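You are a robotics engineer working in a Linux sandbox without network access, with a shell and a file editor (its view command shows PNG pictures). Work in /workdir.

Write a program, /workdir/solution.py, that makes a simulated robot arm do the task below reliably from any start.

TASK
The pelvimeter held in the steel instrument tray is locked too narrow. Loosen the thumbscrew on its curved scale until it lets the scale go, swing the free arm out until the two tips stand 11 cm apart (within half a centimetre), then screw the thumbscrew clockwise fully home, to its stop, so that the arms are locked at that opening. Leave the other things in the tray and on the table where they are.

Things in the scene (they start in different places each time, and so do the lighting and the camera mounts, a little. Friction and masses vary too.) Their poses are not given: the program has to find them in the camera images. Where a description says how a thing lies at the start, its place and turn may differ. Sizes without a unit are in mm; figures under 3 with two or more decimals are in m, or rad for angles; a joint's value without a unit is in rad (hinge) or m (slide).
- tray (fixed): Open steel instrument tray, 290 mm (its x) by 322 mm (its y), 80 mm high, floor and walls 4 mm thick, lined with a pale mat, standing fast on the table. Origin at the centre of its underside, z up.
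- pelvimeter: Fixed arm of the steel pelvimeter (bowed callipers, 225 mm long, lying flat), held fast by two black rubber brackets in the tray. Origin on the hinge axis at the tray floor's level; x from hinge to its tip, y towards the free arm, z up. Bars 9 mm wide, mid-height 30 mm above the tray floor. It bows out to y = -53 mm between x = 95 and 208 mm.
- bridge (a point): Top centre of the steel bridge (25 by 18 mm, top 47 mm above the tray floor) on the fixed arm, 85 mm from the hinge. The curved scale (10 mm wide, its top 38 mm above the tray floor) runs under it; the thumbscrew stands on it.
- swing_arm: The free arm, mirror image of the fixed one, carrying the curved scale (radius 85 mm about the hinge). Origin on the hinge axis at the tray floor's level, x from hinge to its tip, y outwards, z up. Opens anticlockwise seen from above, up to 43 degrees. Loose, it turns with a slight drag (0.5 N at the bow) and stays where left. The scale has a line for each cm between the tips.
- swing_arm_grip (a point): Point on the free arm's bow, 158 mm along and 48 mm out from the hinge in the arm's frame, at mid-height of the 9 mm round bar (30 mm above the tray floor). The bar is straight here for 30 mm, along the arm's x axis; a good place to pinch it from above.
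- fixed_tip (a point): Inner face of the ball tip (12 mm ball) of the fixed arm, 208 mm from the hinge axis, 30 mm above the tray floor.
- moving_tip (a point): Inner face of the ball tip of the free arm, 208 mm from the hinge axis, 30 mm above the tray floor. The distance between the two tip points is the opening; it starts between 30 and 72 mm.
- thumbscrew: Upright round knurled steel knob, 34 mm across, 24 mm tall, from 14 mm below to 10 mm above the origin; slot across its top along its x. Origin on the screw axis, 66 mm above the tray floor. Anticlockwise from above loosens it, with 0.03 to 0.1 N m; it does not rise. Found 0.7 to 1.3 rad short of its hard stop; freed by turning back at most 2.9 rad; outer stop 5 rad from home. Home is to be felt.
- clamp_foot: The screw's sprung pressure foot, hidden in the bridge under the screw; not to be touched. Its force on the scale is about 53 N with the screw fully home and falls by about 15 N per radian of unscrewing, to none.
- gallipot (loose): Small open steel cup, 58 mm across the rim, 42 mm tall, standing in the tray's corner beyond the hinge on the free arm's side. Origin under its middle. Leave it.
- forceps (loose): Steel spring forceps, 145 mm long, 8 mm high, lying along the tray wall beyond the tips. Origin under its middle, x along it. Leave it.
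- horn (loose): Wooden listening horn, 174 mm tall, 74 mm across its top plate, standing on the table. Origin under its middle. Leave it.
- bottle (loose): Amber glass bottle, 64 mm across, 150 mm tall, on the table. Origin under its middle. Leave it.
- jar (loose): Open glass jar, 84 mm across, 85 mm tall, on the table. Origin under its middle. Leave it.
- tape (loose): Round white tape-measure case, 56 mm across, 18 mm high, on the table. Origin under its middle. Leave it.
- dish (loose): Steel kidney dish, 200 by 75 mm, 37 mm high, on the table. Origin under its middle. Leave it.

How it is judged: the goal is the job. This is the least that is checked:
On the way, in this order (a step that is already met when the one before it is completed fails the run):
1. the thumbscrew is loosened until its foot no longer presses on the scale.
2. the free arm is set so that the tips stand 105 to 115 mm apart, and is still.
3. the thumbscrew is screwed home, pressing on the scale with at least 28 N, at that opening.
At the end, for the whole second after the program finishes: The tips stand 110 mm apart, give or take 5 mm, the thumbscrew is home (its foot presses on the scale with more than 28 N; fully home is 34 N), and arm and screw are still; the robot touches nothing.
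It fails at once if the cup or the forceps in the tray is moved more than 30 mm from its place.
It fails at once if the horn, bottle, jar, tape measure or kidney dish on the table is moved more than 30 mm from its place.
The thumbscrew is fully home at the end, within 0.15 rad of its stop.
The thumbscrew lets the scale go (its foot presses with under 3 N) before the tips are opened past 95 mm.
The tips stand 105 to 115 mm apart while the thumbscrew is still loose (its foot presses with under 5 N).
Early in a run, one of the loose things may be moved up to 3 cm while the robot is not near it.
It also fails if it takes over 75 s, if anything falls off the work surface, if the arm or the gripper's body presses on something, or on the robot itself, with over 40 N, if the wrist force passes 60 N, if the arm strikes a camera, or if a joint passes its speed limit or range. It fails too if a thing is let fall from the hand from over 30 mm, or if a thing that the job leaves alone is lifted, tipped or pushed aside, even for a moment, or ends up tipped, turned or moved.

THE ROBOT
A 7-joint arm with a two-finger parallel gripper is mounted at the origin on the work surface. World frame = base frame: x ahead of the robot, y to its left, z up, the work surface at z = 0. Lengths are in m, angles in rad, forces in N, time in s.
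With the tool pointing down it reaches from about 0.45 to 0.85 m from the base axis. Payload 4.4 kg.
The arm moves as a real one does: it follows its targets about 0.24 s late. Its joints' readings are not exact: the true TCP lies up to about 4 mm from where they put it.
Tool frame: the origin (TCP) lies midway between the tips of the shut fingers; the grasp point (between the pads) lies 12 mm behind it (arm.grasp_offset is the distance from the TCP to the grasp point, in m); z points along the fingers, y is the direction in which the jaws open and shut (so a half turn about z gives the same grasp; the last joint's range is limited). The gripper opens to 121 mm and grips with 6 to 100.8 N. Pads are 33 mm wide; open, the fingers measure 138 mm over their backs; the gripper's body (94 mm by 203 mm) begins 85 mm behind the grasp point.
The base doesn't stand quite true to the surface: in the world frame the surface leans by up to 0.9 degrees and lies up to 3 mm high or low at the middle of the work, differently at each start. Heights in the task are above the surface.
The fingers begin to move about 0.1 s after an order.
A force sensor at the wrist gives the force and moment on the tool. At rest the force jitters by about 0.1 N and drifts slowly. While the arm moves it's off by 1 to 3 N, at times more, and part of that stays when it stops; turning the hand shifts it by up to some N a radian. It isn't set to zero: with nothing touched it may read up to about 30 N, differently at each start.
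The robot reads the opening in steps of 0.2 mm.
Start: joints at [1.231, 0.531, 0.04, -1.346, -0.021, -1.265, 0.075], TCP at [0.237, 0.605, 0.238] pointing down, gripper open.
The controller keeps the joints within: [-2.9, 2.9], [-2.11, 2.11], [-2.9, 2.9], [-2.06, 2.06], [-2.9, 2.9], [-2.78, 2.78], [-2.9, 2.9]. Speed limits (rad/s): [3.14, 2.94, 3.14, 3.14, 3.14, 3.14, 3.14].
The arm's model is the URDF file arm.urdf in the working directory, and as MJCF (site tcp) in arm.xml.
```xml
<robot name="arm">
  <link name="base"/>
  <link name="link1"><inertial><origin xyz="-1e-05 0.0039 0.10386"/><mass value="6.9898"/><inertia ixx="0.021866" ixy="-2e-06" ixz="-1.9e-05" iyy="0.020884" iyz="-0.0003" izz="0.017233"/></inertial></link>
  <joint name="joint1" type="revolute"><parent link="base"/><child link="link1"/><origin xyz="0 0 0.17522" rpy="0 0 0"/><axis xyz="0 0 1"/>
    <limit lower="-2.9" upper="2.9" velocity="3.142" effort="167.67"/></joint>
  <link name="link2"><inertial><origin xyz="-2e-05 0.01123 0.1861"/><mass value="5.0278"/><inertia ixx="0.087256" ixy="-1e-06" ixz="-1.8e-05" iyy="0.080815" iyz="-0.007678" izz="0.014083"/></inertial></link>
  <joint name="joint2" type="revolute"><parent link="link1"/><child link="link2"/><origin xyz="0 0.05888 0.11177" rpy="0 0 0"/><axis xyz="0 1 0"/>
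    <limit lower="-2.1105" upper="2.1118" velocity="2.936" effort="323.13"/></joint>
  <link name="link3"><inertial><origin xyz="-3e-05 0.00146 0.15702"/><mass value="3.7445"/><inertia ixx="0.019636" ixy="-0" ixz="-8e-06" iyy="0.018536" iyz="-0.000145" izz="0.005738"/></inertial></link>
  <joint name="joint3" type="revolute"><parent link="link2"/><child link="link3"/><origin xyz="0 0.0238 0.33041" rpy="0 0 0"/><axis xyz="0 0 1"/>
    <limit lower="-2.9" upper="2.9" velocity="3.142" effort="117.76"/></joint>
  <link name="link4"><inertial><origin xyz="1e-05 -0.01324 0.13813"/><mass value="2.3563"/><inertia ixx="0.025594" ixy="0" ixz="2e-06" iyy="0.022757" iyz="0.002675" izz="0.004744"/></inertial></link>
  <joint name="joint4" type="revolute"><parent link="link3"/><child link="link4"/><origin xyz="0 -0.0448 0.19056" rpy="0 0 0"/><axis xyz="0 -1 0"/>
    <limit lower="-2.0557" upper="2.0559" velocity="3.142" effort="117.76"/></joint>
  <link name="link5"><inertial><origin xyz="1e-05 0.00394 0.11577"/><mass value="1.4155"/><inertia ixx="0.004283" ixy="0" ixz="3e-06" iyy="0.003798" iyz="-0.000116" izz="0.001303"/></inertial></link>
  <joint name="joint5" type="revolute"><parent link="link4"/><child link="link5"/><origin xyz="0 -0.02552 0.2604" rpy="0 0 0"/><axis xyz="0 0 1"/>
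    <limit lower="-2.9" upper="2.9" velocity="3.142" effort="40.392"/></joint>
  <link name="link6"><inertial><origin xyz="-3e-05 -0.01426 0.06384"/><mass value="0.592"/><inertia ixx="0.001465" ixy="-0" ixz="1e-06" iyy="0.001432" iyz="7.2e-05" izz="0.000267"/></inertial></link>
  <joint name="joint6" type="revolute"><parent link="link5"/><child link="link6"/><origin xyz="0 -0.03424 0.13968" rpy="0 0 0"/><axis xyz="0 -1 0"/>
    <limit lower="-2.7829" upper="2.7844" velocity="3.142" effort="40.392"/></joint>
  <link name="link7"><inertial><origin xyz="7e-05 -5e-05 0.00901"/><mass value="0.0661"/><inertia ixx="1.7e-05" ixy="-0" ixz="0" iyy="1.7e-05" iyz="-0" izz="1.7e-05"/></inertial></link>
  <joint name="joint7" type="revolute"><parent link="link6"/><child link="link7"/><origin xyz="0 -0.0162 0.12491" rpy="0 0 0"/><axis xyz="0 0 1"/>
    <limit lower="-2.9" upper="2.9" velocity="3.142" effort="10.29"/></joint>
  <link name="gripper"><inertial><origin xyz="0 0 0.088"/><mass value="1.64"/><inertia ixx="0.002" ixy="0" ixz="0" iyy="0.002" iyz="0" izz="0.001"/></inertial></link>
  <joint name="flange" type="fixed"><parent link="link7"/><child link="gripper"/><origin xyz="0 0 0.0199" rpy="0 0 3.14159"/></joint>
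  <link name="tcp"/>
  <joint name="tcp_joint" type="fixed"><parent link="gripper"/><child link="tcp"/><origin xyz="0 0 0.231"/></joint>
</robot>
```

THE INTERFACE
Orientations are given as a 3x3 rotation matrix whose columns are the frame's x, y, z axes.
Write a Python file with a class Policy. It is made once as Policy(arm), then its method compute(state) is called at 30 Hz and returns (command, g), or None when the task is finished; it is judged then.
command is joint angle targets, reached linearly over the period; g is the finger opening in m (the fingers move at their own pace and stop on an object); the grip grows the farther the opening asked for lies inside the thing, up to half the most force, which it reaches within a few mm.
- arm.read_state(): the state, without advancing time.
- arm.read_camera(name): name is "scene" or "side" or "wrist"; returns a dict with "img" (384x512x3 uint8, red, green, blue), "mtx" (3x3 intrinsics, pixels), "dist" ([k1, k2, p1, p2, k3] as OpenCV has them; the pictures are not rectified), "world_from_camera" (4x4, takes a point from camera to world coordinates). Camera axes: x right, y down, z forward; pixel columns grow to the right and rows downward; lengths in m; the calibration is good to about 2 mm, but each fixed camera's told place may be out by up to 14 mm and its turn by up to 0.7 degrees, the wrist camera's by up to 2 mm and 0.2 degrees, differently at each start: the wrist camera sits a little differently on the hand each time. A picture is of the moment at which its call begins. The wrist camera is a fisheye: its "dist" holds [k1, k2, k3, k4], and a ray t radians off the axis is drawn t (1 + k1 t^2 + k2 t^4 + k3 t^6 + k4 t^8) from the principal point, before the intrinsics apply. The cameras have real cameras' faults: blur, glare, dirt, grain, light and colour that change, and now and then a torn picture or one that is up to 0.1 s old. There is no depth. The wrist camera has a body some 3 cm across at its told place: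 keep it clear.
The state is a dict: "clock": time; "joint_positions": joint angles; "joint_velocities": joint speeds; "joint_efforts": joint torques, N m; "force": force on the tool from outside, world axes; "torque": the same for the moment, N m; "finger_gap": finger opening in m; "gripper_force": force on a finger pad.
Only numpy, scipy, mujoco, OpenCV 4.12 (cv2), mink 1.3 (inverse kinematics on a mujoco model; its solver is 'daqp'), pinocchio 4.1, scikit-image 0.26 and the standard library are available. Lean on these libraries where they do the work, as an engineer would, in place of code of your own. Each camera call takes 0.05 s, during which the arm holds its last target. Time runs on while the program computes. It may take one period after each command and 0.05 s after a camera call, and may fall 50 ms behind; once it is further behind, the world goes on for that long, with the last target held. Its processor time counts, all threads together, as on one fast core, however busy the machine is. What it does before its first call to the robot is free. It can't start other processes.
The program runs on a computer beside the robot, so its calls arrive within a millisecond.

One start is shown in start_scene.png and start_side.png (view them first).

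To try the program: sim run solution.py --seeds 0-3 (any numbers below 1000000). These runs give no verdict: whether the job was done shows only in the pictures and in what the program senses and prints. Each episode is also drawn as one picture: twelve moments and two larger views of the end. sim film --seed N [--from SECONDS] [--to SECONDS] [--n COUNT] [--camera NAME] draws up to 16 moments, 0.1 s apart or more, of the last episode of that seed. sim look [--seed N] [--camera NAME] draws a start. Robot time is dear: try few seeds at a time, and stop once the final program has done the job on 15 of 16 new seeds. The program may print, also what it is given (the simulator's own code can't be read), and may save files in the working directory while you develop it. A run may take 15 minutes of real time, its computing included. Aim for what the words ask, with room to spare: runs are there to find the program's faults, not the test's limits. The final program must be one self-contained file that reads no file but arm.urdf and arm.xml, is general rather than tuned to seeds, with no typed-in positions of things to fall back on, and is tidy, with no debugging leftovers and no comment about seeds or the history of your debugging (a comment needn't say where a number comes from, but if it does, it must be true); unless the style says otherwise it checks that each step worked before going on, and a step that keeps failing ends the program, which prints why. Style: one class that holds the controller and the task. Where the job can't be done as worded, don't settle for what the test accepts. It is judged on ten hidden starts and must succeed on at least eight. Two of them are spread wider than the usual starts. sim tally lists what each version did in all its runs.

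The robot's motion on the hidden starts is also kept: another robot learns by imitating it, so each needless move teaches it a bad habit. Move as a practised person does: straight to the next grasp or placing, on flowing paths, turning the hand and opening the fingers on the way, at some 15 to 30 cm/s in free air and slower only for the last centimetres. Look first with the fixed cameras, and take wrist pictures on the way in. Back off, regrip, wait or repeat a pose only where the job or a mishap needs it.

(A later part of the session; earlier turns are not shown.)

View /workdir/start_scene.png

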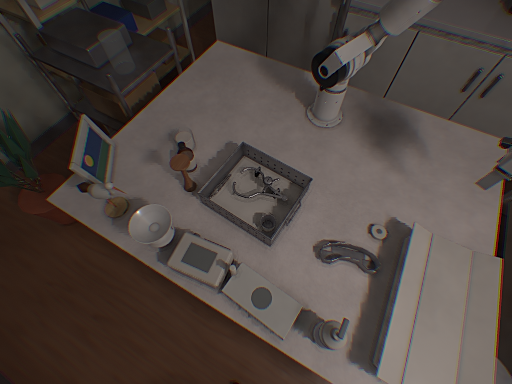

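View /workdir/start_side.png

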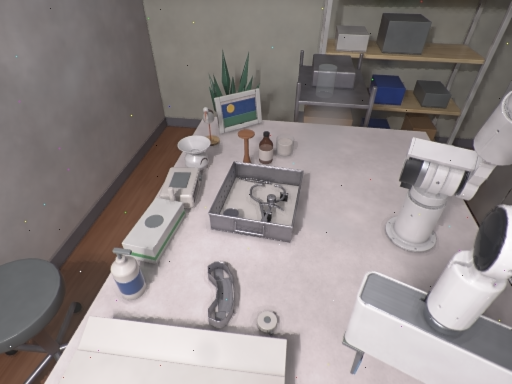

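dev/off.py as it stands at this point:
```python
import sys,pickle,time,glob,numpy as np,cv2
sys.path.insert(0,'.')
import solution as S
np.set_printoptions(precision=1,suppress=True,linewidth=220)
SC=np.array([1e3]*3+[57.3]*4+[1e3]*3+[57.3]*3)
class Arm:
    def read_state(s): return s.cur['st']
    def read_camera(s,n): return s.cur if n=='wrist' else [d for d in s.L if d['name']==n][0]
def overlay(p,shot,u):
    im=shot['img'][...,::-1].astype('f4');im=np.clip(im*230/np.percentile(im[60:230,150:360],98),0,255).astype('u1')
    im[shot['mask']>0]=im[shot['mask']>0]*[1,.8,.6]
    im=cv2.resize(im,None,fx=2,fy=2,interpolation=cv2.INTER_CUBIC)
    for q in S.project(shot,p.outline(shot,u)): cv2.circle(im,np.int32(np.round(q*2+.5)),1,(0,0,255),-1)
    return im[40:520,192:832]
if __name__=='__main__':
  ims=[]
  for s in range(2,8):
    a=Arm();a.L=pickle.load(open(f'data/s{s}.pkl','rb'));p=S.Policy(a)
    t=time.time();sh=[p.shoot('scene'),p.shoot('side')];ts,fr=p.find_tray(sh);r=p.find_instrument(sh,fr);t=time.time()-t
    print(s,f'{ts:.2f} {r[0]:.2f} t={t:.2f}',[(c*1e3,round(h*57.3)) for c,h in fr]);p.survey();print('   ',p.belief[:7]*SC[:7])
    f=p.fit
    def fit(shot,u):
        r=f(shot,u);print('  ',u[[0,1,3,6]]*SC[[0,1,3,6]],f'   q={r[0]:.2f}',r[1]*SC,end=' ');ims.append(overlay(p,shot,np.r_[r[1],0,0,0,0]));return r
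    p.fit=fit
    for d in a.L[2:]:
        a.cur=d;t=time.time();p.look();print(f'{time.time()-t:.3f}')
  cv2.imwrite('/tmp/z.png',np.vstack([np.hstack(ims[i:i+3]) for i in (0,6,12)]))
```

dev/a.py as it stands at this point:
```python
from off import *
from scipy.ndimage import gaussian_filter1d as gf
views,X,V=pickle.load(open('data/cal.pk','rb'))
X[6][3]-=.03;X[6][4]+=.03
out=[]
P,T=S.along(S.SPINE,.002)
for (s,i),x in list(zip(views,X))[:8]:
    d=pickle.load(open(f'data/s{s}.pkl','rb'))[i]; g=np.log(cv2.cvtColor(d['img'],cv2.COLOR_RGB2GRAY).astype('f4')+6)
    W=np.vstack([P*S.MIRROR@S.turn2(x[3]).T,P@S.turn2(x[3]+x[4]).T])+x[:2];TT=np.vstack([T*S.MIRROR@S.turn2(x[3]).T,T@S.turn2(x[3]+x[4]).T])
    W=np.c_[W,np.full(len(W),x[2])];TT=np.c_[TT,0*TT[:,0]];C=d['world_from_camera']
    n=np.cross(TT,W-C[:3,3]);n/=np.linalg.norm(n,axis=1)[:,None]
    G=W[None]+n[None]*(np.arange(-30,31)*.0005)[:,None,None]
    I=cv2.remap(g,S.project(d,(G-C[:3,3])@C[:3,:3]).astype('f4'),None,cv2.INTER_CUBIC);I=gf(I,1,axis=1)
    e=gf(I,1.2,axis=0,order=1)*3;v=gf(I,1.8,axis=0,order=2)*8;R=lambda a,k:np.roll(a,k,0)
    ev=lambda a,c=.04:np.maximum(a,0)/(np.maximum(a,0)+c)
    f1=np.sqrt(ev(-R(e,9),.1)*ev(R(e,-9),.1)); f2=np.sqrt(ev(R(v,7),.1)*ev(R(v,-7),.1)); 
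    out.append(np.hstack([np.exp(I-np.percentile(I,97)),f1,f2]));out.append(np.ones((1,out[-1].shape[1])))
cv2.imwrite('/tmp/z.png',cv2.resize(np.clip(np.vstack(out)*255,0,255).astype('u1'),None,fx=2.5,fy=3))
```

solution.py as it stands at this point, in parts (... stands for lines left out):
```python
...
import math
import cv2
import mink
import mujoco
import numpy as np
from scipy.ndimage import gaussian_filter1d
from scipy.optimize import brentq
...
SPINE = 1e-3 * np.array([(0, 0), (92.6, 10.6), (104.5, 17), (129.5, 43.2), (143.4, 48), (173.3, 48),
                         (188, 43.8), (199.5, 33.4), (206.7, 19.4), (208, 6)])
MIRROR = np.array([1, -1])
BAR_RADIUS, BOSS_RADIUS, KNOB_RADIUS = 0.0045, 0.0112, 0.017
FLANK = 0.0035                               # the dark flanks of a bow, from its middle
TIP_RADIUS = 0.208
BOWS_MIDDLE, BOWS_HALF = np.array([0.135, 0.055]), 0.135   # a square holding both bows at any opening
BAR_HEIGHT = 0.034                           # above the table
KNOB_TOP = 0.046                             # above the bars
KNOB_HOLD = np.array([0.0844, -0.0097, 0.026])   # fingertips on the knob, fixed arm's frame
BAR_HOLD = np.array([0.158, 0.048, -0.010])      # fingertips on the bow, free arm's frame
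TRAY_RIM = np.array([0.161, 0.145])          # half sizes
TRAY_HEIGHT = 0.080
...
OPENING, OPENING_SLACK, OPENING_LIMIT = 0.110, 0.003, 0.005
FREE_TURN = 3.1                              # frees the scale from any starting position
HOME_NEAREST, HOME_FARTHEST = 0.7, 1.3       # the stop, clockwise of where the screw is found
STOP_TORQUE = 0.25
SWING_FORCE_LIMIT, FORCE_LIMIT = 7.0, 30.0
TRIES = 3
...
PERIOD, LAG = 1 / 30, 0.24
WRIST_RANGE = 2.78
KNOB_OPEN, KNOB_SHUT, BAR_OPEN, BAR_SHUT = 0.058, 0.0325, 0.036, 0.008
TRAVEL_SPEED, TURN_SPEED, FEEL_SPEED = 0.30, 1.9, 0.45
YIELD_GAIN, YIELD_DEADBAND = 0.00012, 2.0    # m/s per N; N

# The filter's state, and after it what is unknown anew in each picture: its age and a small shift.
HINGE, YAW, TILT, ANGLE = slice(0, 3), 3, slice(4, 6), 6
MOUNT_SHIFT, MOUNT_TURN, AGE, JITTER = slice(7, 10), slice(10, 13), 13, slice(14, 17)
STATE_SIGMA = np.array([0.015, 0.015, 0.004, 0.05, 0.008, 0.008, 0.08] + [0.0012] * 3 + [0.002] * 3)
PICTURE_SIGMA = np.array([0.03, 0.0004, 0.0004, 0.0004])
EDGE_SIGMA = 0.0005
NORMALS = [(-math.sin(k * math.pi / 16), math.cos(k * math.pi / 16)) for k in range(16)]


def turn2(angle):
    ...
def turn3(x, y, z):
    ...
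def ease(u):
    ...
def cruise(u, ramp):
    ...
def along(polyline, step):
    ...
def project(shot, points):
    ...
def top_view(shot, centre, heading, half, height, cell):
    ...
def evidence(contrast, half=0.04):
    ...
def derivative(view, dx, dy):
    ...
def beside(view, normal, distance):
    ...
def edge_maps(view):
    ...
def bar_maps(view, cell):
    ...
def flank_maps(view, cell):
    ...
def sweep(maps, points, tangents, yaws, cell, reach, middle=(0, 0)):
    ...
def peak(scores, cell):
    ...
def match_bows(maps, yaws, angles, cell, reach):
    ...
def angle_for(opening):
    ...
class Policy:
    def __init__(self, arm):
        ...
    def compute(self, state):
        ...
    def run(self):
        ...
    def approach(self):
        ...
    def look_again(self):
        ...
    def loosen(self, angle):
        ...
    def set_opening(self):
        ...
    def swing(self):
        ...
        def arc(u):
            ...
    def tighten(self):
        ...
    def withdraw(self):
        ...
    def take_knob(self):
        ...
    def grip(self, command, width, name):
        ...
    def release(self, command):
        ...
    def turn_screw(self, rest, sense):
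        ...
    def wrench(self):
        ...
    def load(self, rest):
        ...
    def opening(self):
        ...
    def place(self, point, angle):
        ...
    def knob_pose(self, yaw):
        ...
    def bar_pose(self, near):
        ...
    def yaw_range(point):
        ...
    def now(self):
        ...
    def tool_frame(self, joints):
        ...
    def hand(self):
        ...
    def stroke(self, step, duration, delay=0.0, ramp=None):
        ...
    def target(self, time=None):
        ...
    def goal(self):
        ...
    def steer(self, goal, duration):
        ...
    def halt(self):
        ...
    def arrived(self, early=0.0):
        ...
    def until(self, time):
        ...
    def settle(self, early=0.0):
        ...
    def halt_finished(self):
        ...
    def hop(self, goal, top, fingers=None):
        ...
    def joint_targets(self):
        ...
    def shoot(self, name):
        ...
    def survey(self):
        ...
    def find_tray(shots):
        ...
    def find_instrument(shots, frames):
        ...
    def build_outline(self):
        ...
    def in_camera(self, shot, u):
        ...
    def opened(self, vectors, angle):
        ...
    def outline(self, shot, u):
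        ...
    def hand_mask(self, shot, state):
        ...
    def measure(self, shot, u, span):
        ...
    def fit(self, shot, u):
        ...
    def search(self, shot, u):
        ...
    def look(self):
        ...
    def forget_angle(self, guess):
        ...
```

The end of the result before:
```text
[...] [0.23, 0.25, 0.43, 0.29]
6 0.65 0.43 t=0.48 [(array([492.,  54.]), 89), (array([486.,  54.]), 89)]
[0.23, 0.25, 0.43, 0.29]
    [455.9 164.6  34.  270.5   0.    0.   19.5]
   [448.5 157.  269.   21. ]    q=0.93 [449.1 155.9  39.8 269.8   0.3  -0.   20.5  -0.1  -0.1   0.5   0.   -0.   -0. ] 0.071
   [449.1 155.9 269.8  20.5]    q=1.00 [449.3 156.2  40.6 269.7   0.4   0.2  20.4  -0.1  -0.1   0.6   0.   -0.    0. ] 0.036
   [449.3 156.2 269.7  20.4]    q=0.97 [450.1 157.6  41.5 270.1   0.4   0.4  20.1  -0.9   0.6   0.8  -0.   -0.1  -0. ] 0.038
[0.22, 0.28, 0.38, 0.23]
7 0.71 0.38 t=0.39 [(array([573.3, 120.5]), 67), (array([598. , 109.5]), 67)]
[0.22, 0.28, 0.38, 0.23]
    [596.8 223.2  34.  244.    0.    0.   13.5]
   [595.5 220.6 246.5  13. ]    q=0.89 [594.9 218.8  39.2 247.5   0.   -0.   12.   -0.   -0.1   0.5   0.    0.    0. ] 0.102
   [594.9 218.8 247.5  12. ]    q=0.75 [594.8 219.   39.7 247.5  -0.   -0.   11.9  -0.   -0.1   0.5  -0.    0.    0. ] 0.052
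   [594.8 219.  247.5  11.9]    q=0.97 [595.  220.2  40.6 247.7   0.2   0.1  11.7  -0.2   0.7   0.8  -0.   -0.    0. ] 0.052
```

```bash
cd /workdir; sed -i '/print(\[round(f\[0\],2)/d; s/\[0.0012\] \* 3 + \[0.002\] \* 3/[0.0015] * 3 + [0.0025] * 3/' solution.py
cat > dev/wrap.py <<'E'

import pickle as _pk, time as _t
_Base = Policy
class Policy(_Base):
    def __init__(s, arm):
        super().__init__(arm); s.log=[]; s.shots=[]; s.fits=[]; s.ev=[]
    def shoot(s,name):
        st=s.arm.read_state(); d=super().shoot(name)
        s.shots.append(dict({k:v for k,v in d.items() if k!='grey'},st=st,name=name,belief=None if s.belief is None else s.belief.copy(),spread=None if s.belief is None else s.spread.copy())); return d
    def fit(s,shot,u):
        r=super().fit(shot,u); s.shots[-1]['fit']=r; return r
    def compute(s,st):
        t=_t.process_time(); r=super().compute(st)
        g=s.job; names=[]
        while g is not None and hasattr(g,'gi_code'): names.append(g.gi_code.co_name); g=g.gi_yieldfrom
        s.log.append(dict(st,hand=s.hand(),target=s.target(),g=s.fingers,phase='/'.join(names[1:]),cpu=_t.process_time()-t,undone=s.undone,q=None if r is None else r[0]))
        if r is None:
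            k=f"{s.log[0]['force'][0]:.3f}"; print('key',k)
            _pk.dump(dict(log=s.log,shots=s.shots,belief=s.belief),open(f'data/r_{k}.pkl','wb'))
        return r
E
cat > dev/go.sh <<'E'
cd /workdir; cat solution.py dev/wrap.py > dev/traced.py; sim run dev/traced.py --seeds $1 | tee /tmp/out.txt
awk '/^seed [0-9]+:/{s=$2;sub(":","",s)} /key /{system("mv data/r_"$2".pkl data/run"s".pkl")}' /tmp/out.txt
E
cat > dev/rep.py <<'E'
import sys,pickle,numpy as np,cv2
np.set_printoptions(precision=1,suppress=True,linewidth=220)
SC=np.array([1e3]*3+[57.3]*4+[1e3]*3+[57.3]*3)
def plot(t,Y,title,ph,W=1800,H=190):
    im=np.full((H,W,3),255,'u1');Y=np.array(Y).reshape(len(t),-1);lo,hi=Y.min(),Y.max()+1e-9
    X=lambda t_:40+t_/t[-1]*(W-50);F=lambda y:H-8-(y-lo)/(hi-lo)*(H-24)
    for s in range(int(t[-1])+1): cv2.line(im,(int(X(s)),0),(int(X(s)),H),(225,225,225));cv2.putText(im,str(s),(int(X(s)),H-2),0,.35,(0,0,0))
    if lo<0<hi: cv2.line(im,(0,int(F(0))),(W,int(F(0))),(180,180,180))
    for y,c in zip(Y.T,[(0,0,255),(0,160,0),(255,0,0),(0,0,0)]): cv2.polylines(im,[np.int32(np.c_[X(t),F(y)])],False,c,1,cv2.LINE_AA)
    cv2.putText(im,f'{title} [{lo:.3f},{hi:.3f}]',(45,12),0,.45,(0,0,0));return im
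for s in sys.argv[1:]:
    R=pickle.load(open(f'data/run{s}.pkl','rb'));L=R['log'];A=lambda k:np.array([l[k] for l in L]);t=A('clock')
    last=None
    for l in L:
        if l['phase']!=last: last=l['phase'];print(f"{l['clock']:.2f} {last} u={l['undone']:.2f}",end=' | ')
    print()
    for d in R['shots']:
        if 'fit' in d: print(f"  {d['st']['clock']:.2f} q={d['fit'][0]:.2f}",d['fit'][1]*SC,f"open {416*np.sin(d['fit'][1][6]/2):.1f}")
    h=A('hand');v=np.linalg.norm(np.gradient(h[:,:3],t,axis=0),axis=1)
    cv2.imwrite(f'/tmp/p{s}.png',np.vstack([plot(t,A('force')-L[0]['force'],'F',0),plot(t,A('torque')[:,2]-L[0]['torque'][2],'Tz',0),plot(t,np.c_[A('finger_gap')*1e3,A('gripper_force')],'gap,grip',0),plot(t,np.c_[h[:,3],A('target')[:,3]],'yaw',0),plot(t,np.c_[v,h[:,2]],'speed,z',0),plot(t,np.clip(np.c_[A('cpu'),np.r_[0,np.diff(t)]],0,.3),'cpu,dt',0),plot(t,np.clip((h[:,:3]-A('target')[:,:3])*1e3,-4,4),'err',0)]))
E
bash dev/go.sh 5; python dev/rep.py 5
```

View /tmp/p5.png

```text
seed 5: ran (18.8 s, 0.08 s of it while the program computed)
  peaks (forces smoothed over 0.04 s; joint_speed as a share of its limit): {'wrist_N': 16.55, 'joint_speed': 0.6}
  printed:
    Done: screw home, tips 110.1 mm apart
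    key 1.427
seed 5 drawn, picture: /workdir/pics/film_9_5.png
1 run
0.00 approach/until u=0.00 | 3.50 loosen/take_knob/settle u=0.00 | 3.80 loosen/grip u=0.00 | 4.22 loosen/turn_screw u=0.00 | 6.62 loosen/release u=3.09 | 6.82 set_opening/hop u=3.09 | 8.13 set_opening/swing/settle u=3.09 | 8.45 set_opening/swing/grip u=3.09 | 8.82 set_opening/swing u=3.09 | 10.18 set_opening/swing/release u=3.09 | 10.38 set_opening/hop u=3.09 | 11.92 tighten/take_knob/settle u=3.09 | 12.17 tighten/grip u=3.09 | 12.55 tighten/turn_screw u=3.09 | 16.08 tighten/release u=-0.98 | 16.28 withdraw/settle u=-0.98 | 17.45  u=-0.98 | 
  1.98 q=0.46 [577.  171.2  36.2 250.9  -0.3   0.1   9.   -0.1  -0.    0.3  -0.   -0.   -0. ] open 32.7
  2.20 q=0.33 [558.9 162.5  33.4 255.2   0.2   0.2   9.   -0.2   0.1  -0.1   0.   -0.    0. ] open 32.8
  2.42 q=0.63 [572.2 166.5  36.3 250.6   0.   -0.    8.8  -0.1   0.    0.3  -0.    0.   -0. ] open 31.8
  2.63 q=0.56 [573.4 163.6  34.9 249.6   0.1  -0.    8.7  -0.2   1.    0.4  -0.1   0.    0. ] open 31.5
  2.85 q=0.69 [571.5 167.2  35.9 250.1   0.1  -0.    8.7  -0.1   2.    0.7  -0.1   0.    0.1] open 31.4
  3.07 q=0.89 [572.3 167.6  35.6 249.9   0.1   0.    8.7  -0.7   2.4   0.8  -0.2   0.    0.1] open 31.5
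  3.28 q=0.84 [572.2 168.1  35.8 250.    0.1   0.1   8.7  -0.9   2.6   0.9  -0.2   0.    0.1] open 31.6
  3.80 q=0.72 [571.9 168.4  36.2 250.    0.1   0.1   8.7  -0.8   2.8   1.   -0.1   0.1   0.1] open 31.6
  6.82 q=0.58 [572.4 167.8  36.2 250.    0.1   0.2   8.7  -1.3   2.5   0.9  -0.1   0.1   0.1] open 31.7
  7.13 q=0.53 [572.3 168.2  36.2 250.    0.1   0.2   8.8  -1.2   2.7   0.9  -0.1   0.1   0.1] open 31.8
  7.58 q=0.79 [571.9 168.   36.1 250.    0.1   0.2   8.8  -1.    2.5   0.9  -0.1   0.1   0.1] open 31.8
  8.13 q=0.74 [572.  167.4  36.4 249.9   0.3   0.2  30.2  -1.    2.    0.8  -0.1   0.    0.2] open 108.4
  10.78 q=0.82 [572.1 167.2  36.6 249.9   0.3   0.2  30.5  -0.9   1.9   0.8  -0.1   0.    0.3] open 109.4
  11.30 q=0.67 [572.1 167.2  36.4 249.9   0.3   0.3  30.5  -0.8   1.8   0.7  -0.1   0.    0.3] open 109.6
  11.92 q=0.08 [572.2 167.3  36.4 249.8   0.3   0.2  30.5  -0.8   2.    0.8  -0.1  -0.    0.3] open 109.4
  12.17 q=0.00 [572.1 167.2  36.4 249.9   0.3   0.2  30.5  -0.8   1.9   0.7  -0.1   0.    0.3] open 109.5
  17.45 q=0.81 [572.1 167.2  36.6 249.9   0.4   0.3  30.7  -0.8   1.9   0.8  -0.1  -0.    0.3] open 110.1
```

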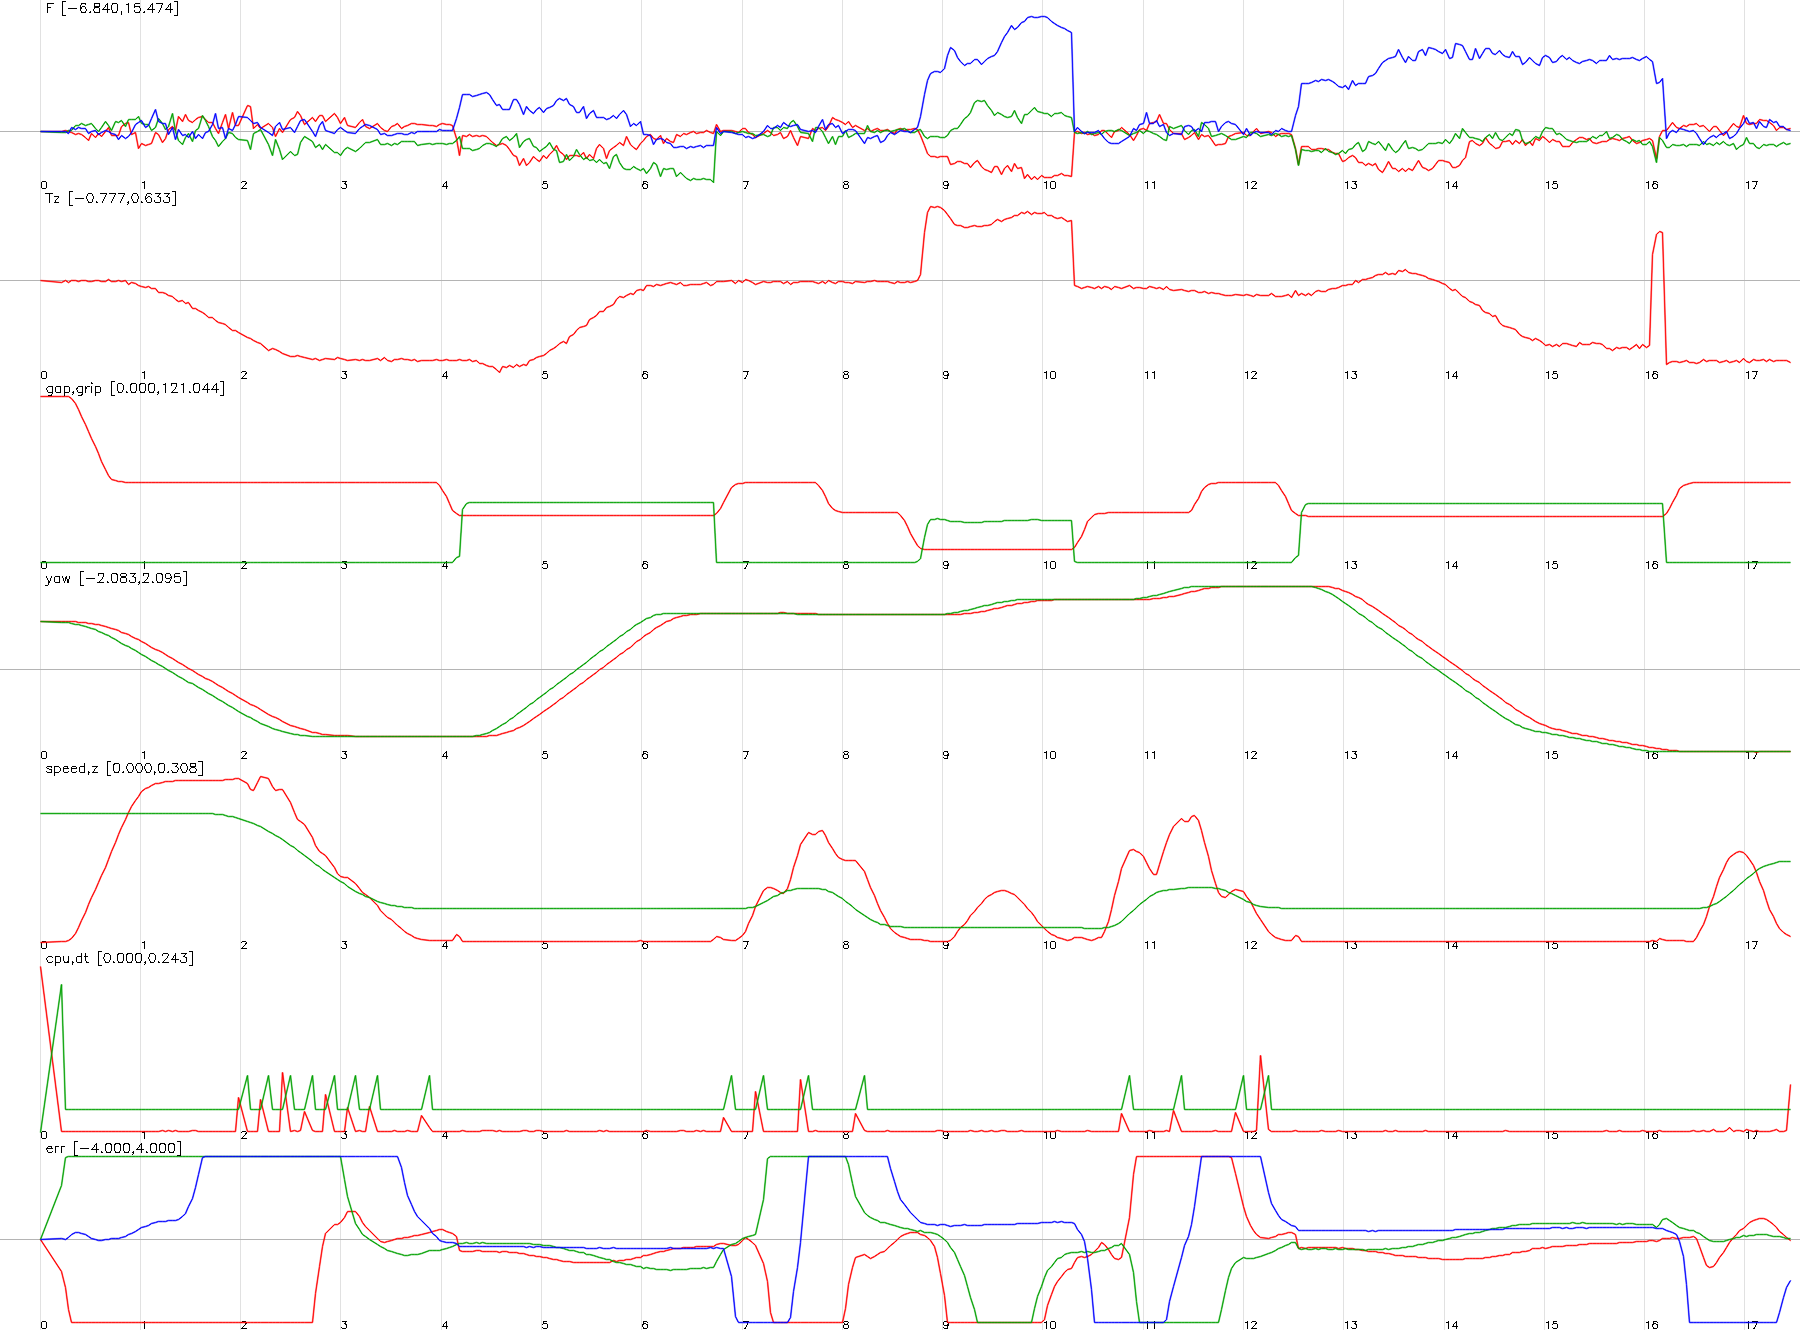

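```bash
cd /workdir; cat > dev/ov.py <<'E'
from off import *
R=pickle.load(open(f'data/run{sys.argv[1]}.pkl','rb'));p=S.Policy(Arm());ims=[]
for d in R['shots']:
    if 'fit' not in d: continue
    d['grey']=d['img'][...,0];d['mask']=p.hand_mask(d,d['st']);d['twist']=np.zeros((2,3))
    im=overlay(p,d,np.r_[d['fit'][1],0,0,0,0])[60:480,80:560].copy();cv2.putText(im,f"{d['st']['clock']:.2f} q={d['fit'][0]:.2f}",(5,20),0,.6,(0,255,255),2);ims.append(im)
while len(ims)%4: ims.append(ims[0]*0)
cv2.imwrite('/tmp/z.png',np.vstack([np.hstack(ims[i:i+4]) for i in range(0,len(ims),4)]))
E
python dev/ov.py 5; python - <<'E'
import pickle,numpy as np
np.set_printoptions(precision=3,suppress=True,linewidth=200)
L=pickle.load(open('data/run5.pkl','rb'))['log']
for l in L[::6]+L[-50:-36]:
  if l['clock']>3.8: print(f"{l['clock']:.2f} j7={l['joint_positions'][6]:.3f} v={l['joint_velocities'][6]:.2f} e={l['joint_efforts'][6]:.3f}",l['torque'],f"{l['finger_gap']*1e3:.1f} {l['gripper_force']:.0f}")
E
```

View /tmp/z.png

View /workdir/pics/film_9_5.png

```text
3.98 j7=1.927 v=0.00 e=0.133 [-0.619 -0.063 -0.368] 56.1 0
4.18 j7=1.928 v=0.00 e=0.128 [-0.345  0.477 -0.361] 33.9 4
4.38 j7=1.928 v=-0.02 e=-0.199 [-0.746  0.312 -0.393] 33.6 43
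4.58 j7=1.885 v=-0.50 e=-0.350 [-0.645  0.684 -0.466] 33.6 43
4.78 j7=1.698 v=-1.35 e=-0.358 [-0.668  0.891 -0.424] 33.6 43
4.98 j7=1.377 v=-1.77 e=-0.318 [-1.038  0.797 -0.332] 33.6 43
5.18 j7=1.011 v=-1.87 e=-0.293 [-1.106  0.813 -0.22 ] 33.6 43
5.38 j7=0.634 v=-1.89 e=-0.298 [-1.13   0.799 -0.09 ] 33.6 43
5.58 j7=0.255 v=-1.90 e=-0.285 [-1.212  0.683  0.044] 33.6 43
5.78 j7=-0.125 v=-1.90 e=-0.292 [-1.284  0.431  0.172] 33.6 43
5.98 j7=-0.504 v=-1.89 e=-0.269 [-1.394  0.184  0.231] 33.6 43
6.18 j7=-0.855 v=-1.51 e=-0.171 [-1.487  0.009  0.271] 33.6 43
6.38 j7=-1.074 v=-0.66 e=-0.119 [-1.659 -0.153  0.293] 33.6 43
6.58 j7=-1.148 v=-0.16 e=-0.157 [-1.804 -0.22   0.275] 33.6 43
6.78 j7=-1.165 v=-0.04 e=-0.138 [-0.487 -0.14   0.302] 39.1 0
7.03 j7=-1.169 v=-0.01 e=-0.140 [-0.438 -0.159  0.316] 57.8 0
7.28 j7=-1.170 v=-0.01 e=-0.147 [-0.447 -0.13   0.29 ] 58.1 0
7.48 j7=-1.185 v=-0.15 e=-0.163 [-0.302 -0.068  0.276] 58.1 0
7.73 j7=-1.239 v=-0.25 e=-0.156 [-0.425 -0.088  0.293] 58.1 0
7.93 j7=-1.281 v=-0.14 e=-0.130 [-0.549 -0.176  0.286] 37.7 0
8.13 j7=-1.297 v=-0.04 e=-0.133 [-0.479 -0.154  0.298] 36.0 0
8.38 j7=-1.300 v=-0.01 e=-0.143 [-0.442 -0.136  0.3  ] 36.0 0
8.58 j7=-1.301 v=-0.00 e=-0.148 [-0.431 -0.133  0.293] 34.2 0
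8.78 j7=-1.301 v=-0.01 e=-0.102 [-0.416  0.065  0.36 ] 9.9 2
8.98 j7=-1.303 v=-0.01 e=0.472 [-0.568  0.677  0.931] 8.8 31
9.18 j7=-1.317 v=-0.17 e=0.296 [-0.165  0.752  0.777] 8.8 29
9.38 j7=-1.377 v=-0.42 e=0.290 [0.51  0.924 0.769] 8.8 29
9.58 j7=-1.478 v=-0.55 e=0.364 [0.293 1.052 0.814] 8.8 30
9.78 j7=-1.578 v=-0.42 e=0.465 [0.295 1.227 0.886] 8.8 30
9.98 j7=-1.638 v=-0.18 e=0.476 [0.272 1.316 0.881] 8.8 31
10.18 j7=-1.658 v=-0.04 e=0.444 [0.216 1.286 0.848] 8.8 30
10.38 j7=-1.660 v=-0.01 e=-0.157 [-0.416 -0.104  0.242] 18.9 0
10.58 j7=-1.662 v=-0.00 e=-0.145 [-0.434 -0.126  0.242] 35.6 0
10.78 j7=-1.662 v=-0.00 e=-0.130 [-0.431 -0.077  0.242] 36.0 0
11.03 j7=-1.666 v=-0.06 e=-0.154 [-0.481 -0.168  0.246] 36.0 0
11.23 j7=-1.698 v=-0.26 e=-0.163 [-0.52  -0.152  0.256] 36.0 0
11.48 j7=-1.777 v=-0.33 e=-0.146 [-0.444 -0.128  0.225] 37.9 0
11.68 j7=-1.830 v=-0.17 e=-0.121 [-0.385  0.035  0.21 ] 57.1 0
11.88 j7=-1.849 v=-0.04 e=-0.121 [-0.432 -0.024  0.182] 58.1 0
12.13 j7=-1.854 v=-0.01 e=-0.133 [-0.435 -0.075  0.189] 58.1 0
12.38 j7=-1.855 v=-0.00 e=-0.136 [-0.438 -0.065  0.174] 52.4 0
12.58 j7=-1.855 v=0.00 e=-0.111 [-0.911  0.425  0.201] 33.6 36
12.78 j7=-1.849 v=0.15 e=0.236 [-0.915  0.436  0.22 ] 33.4 43
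12.98 j7=-1.753 v=0.88 e=0.323 [-0.939  0.601  0.265] 33.4 43
13.18 j7=-1.504 v=1.53 e=0.301 [-0.95   0.854  0.322] 33.4 43
13.38 j7=-1.170 v=1.75 e=0.292 [-0.894  1.227  0.364] 33.4 43
13.58 j7=-0.813 v=1.80 e=0.293 [-0.758  1.266  0.391] 33.4 43
13.78 j7=-0.451 v=1.81 e=0.304 [-0.58   1.332  0.353] 33.4 43
13.98 j7=-0.089 v=1.81 e=0.318 [-0.399  1.253  0.282] 33.4 43
14.18 j7=0.275 v=1.82 e=0.322 [-0.212  0.838  0.174] 33.4 43
14.38 j7=0.638 v=1.82 e=0.327 [-0.089  0.535  0.055] 33.4 43
14.58 j7=1.002 v=1.82 e=0.324 [-0.129  0.363 -0.067] 33.4 43
14.78 j7=1.354 v=1.64 e=0.285 [-0.189  0.216 -0.161] 33.4 43
14.98 j7=1.626 v=1.06 e=0.235 [-0.26   0.196 -0.217] 33.4 43
15.18 j7=1.786 v=0.61 e=0.259 [-0.329  0.133 -0.228] 33.4 43
15.38 j7=1.893 v=0.48 e=0.292 [-0.539  0.005 -0.231] 33.4 43
15.58 j7=1.986 v=0.46 e=0.299 [-0.321  0.033 -0.235] 33.4 43
15.78 j7=2.077 v=0.45 e=0.282 [-0.406  0.038 -0.26 ] 33.4 43
15.98 j7=2.168 v=0.45 e=0.306 [-0.577 -0.041 -0.23 ] 33.4 43
16.18 j7=2.254 v=0.39 e=1.229 [-0.486 -0.038  0.721] 33.4 43
16.38 j7=2.305 v=0.12 e=0.123 [-0.6   -0.056 -0.376] 55.7 0
16.58 j7=2.317 v=0.03 e=0.131 [-0.612 -0.018 -0.363] 57.9 0
16.78 j7=2.320 v=0.01 e=0.138 [-0.616 -0.043 -0.376] 58.1 0
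16.98 j7=2.321 v=0.00 e=0.145 [-0.606 -0.039 -0.354] 58.1 0
17.18 j7=2.321 v=0.00 e=0.143 [-0.591 -0.029 -0.364] 58.1 0
17.38 j7=2.321 v=0.00 e=0.129 [-0.593 -0.027 -0.367] 58.1 0
15.82 j7=2.092 v=0.45 e=0.270 [-0.445  0.046 -0.259] 33.4 43
15.85 j7=2.108 v=0.45 e=0.274 [-0.491  0.089 -0.276] 33.4 43
15.88 j7=2.123 v=0.45 e=0.266 [-0.479  0.063 -0.257] 33.4 43
15.92 j7=2.138 v=0.45 e=0.279 [-0.525  0.025 -0.236] 33.4 43
15.95 j7=2.153 v=0.45 e=0.277 [-0.546  0.059 -0.265] 33.4 43
15.98 j7=2.168 v=0.45 e=0.306 [-0.577 -0.041 -0.23 ] 33.4 43
16.02 j7=2.183 v=0.45 e=0.286 [-0.608  0.049 -0.258] 33.4 43
16.05 j7=2.198 v=0.45 e=0.313 [-0.539  0.012 -0.239] 33.4 43
16.08 j7=2.211 v=0.38 e=1.139 [-0.793  0.29   0.528] 33.4 43
16.12 j7=2.225 v=0.46 e=1.247 [-0.997  0.763  0.698] 33.4 43
16.15 j7=2.240 v=0.43 e=1.268 [-0.344  0.211  0.731] 33.4 43
16.18 j7=2.254 v=0.39 e=1.229 [-0.486 -0.038  0.721] 33.4 43
16.22 j7=2.269 v=0.35 e=-0.032 [-0.638  0.017 -0.401] 35.4 0
16.25 j7=2.279 v=0.28 e=0.125 [-0.607 -0.066 -0.382] 39.1 0
```

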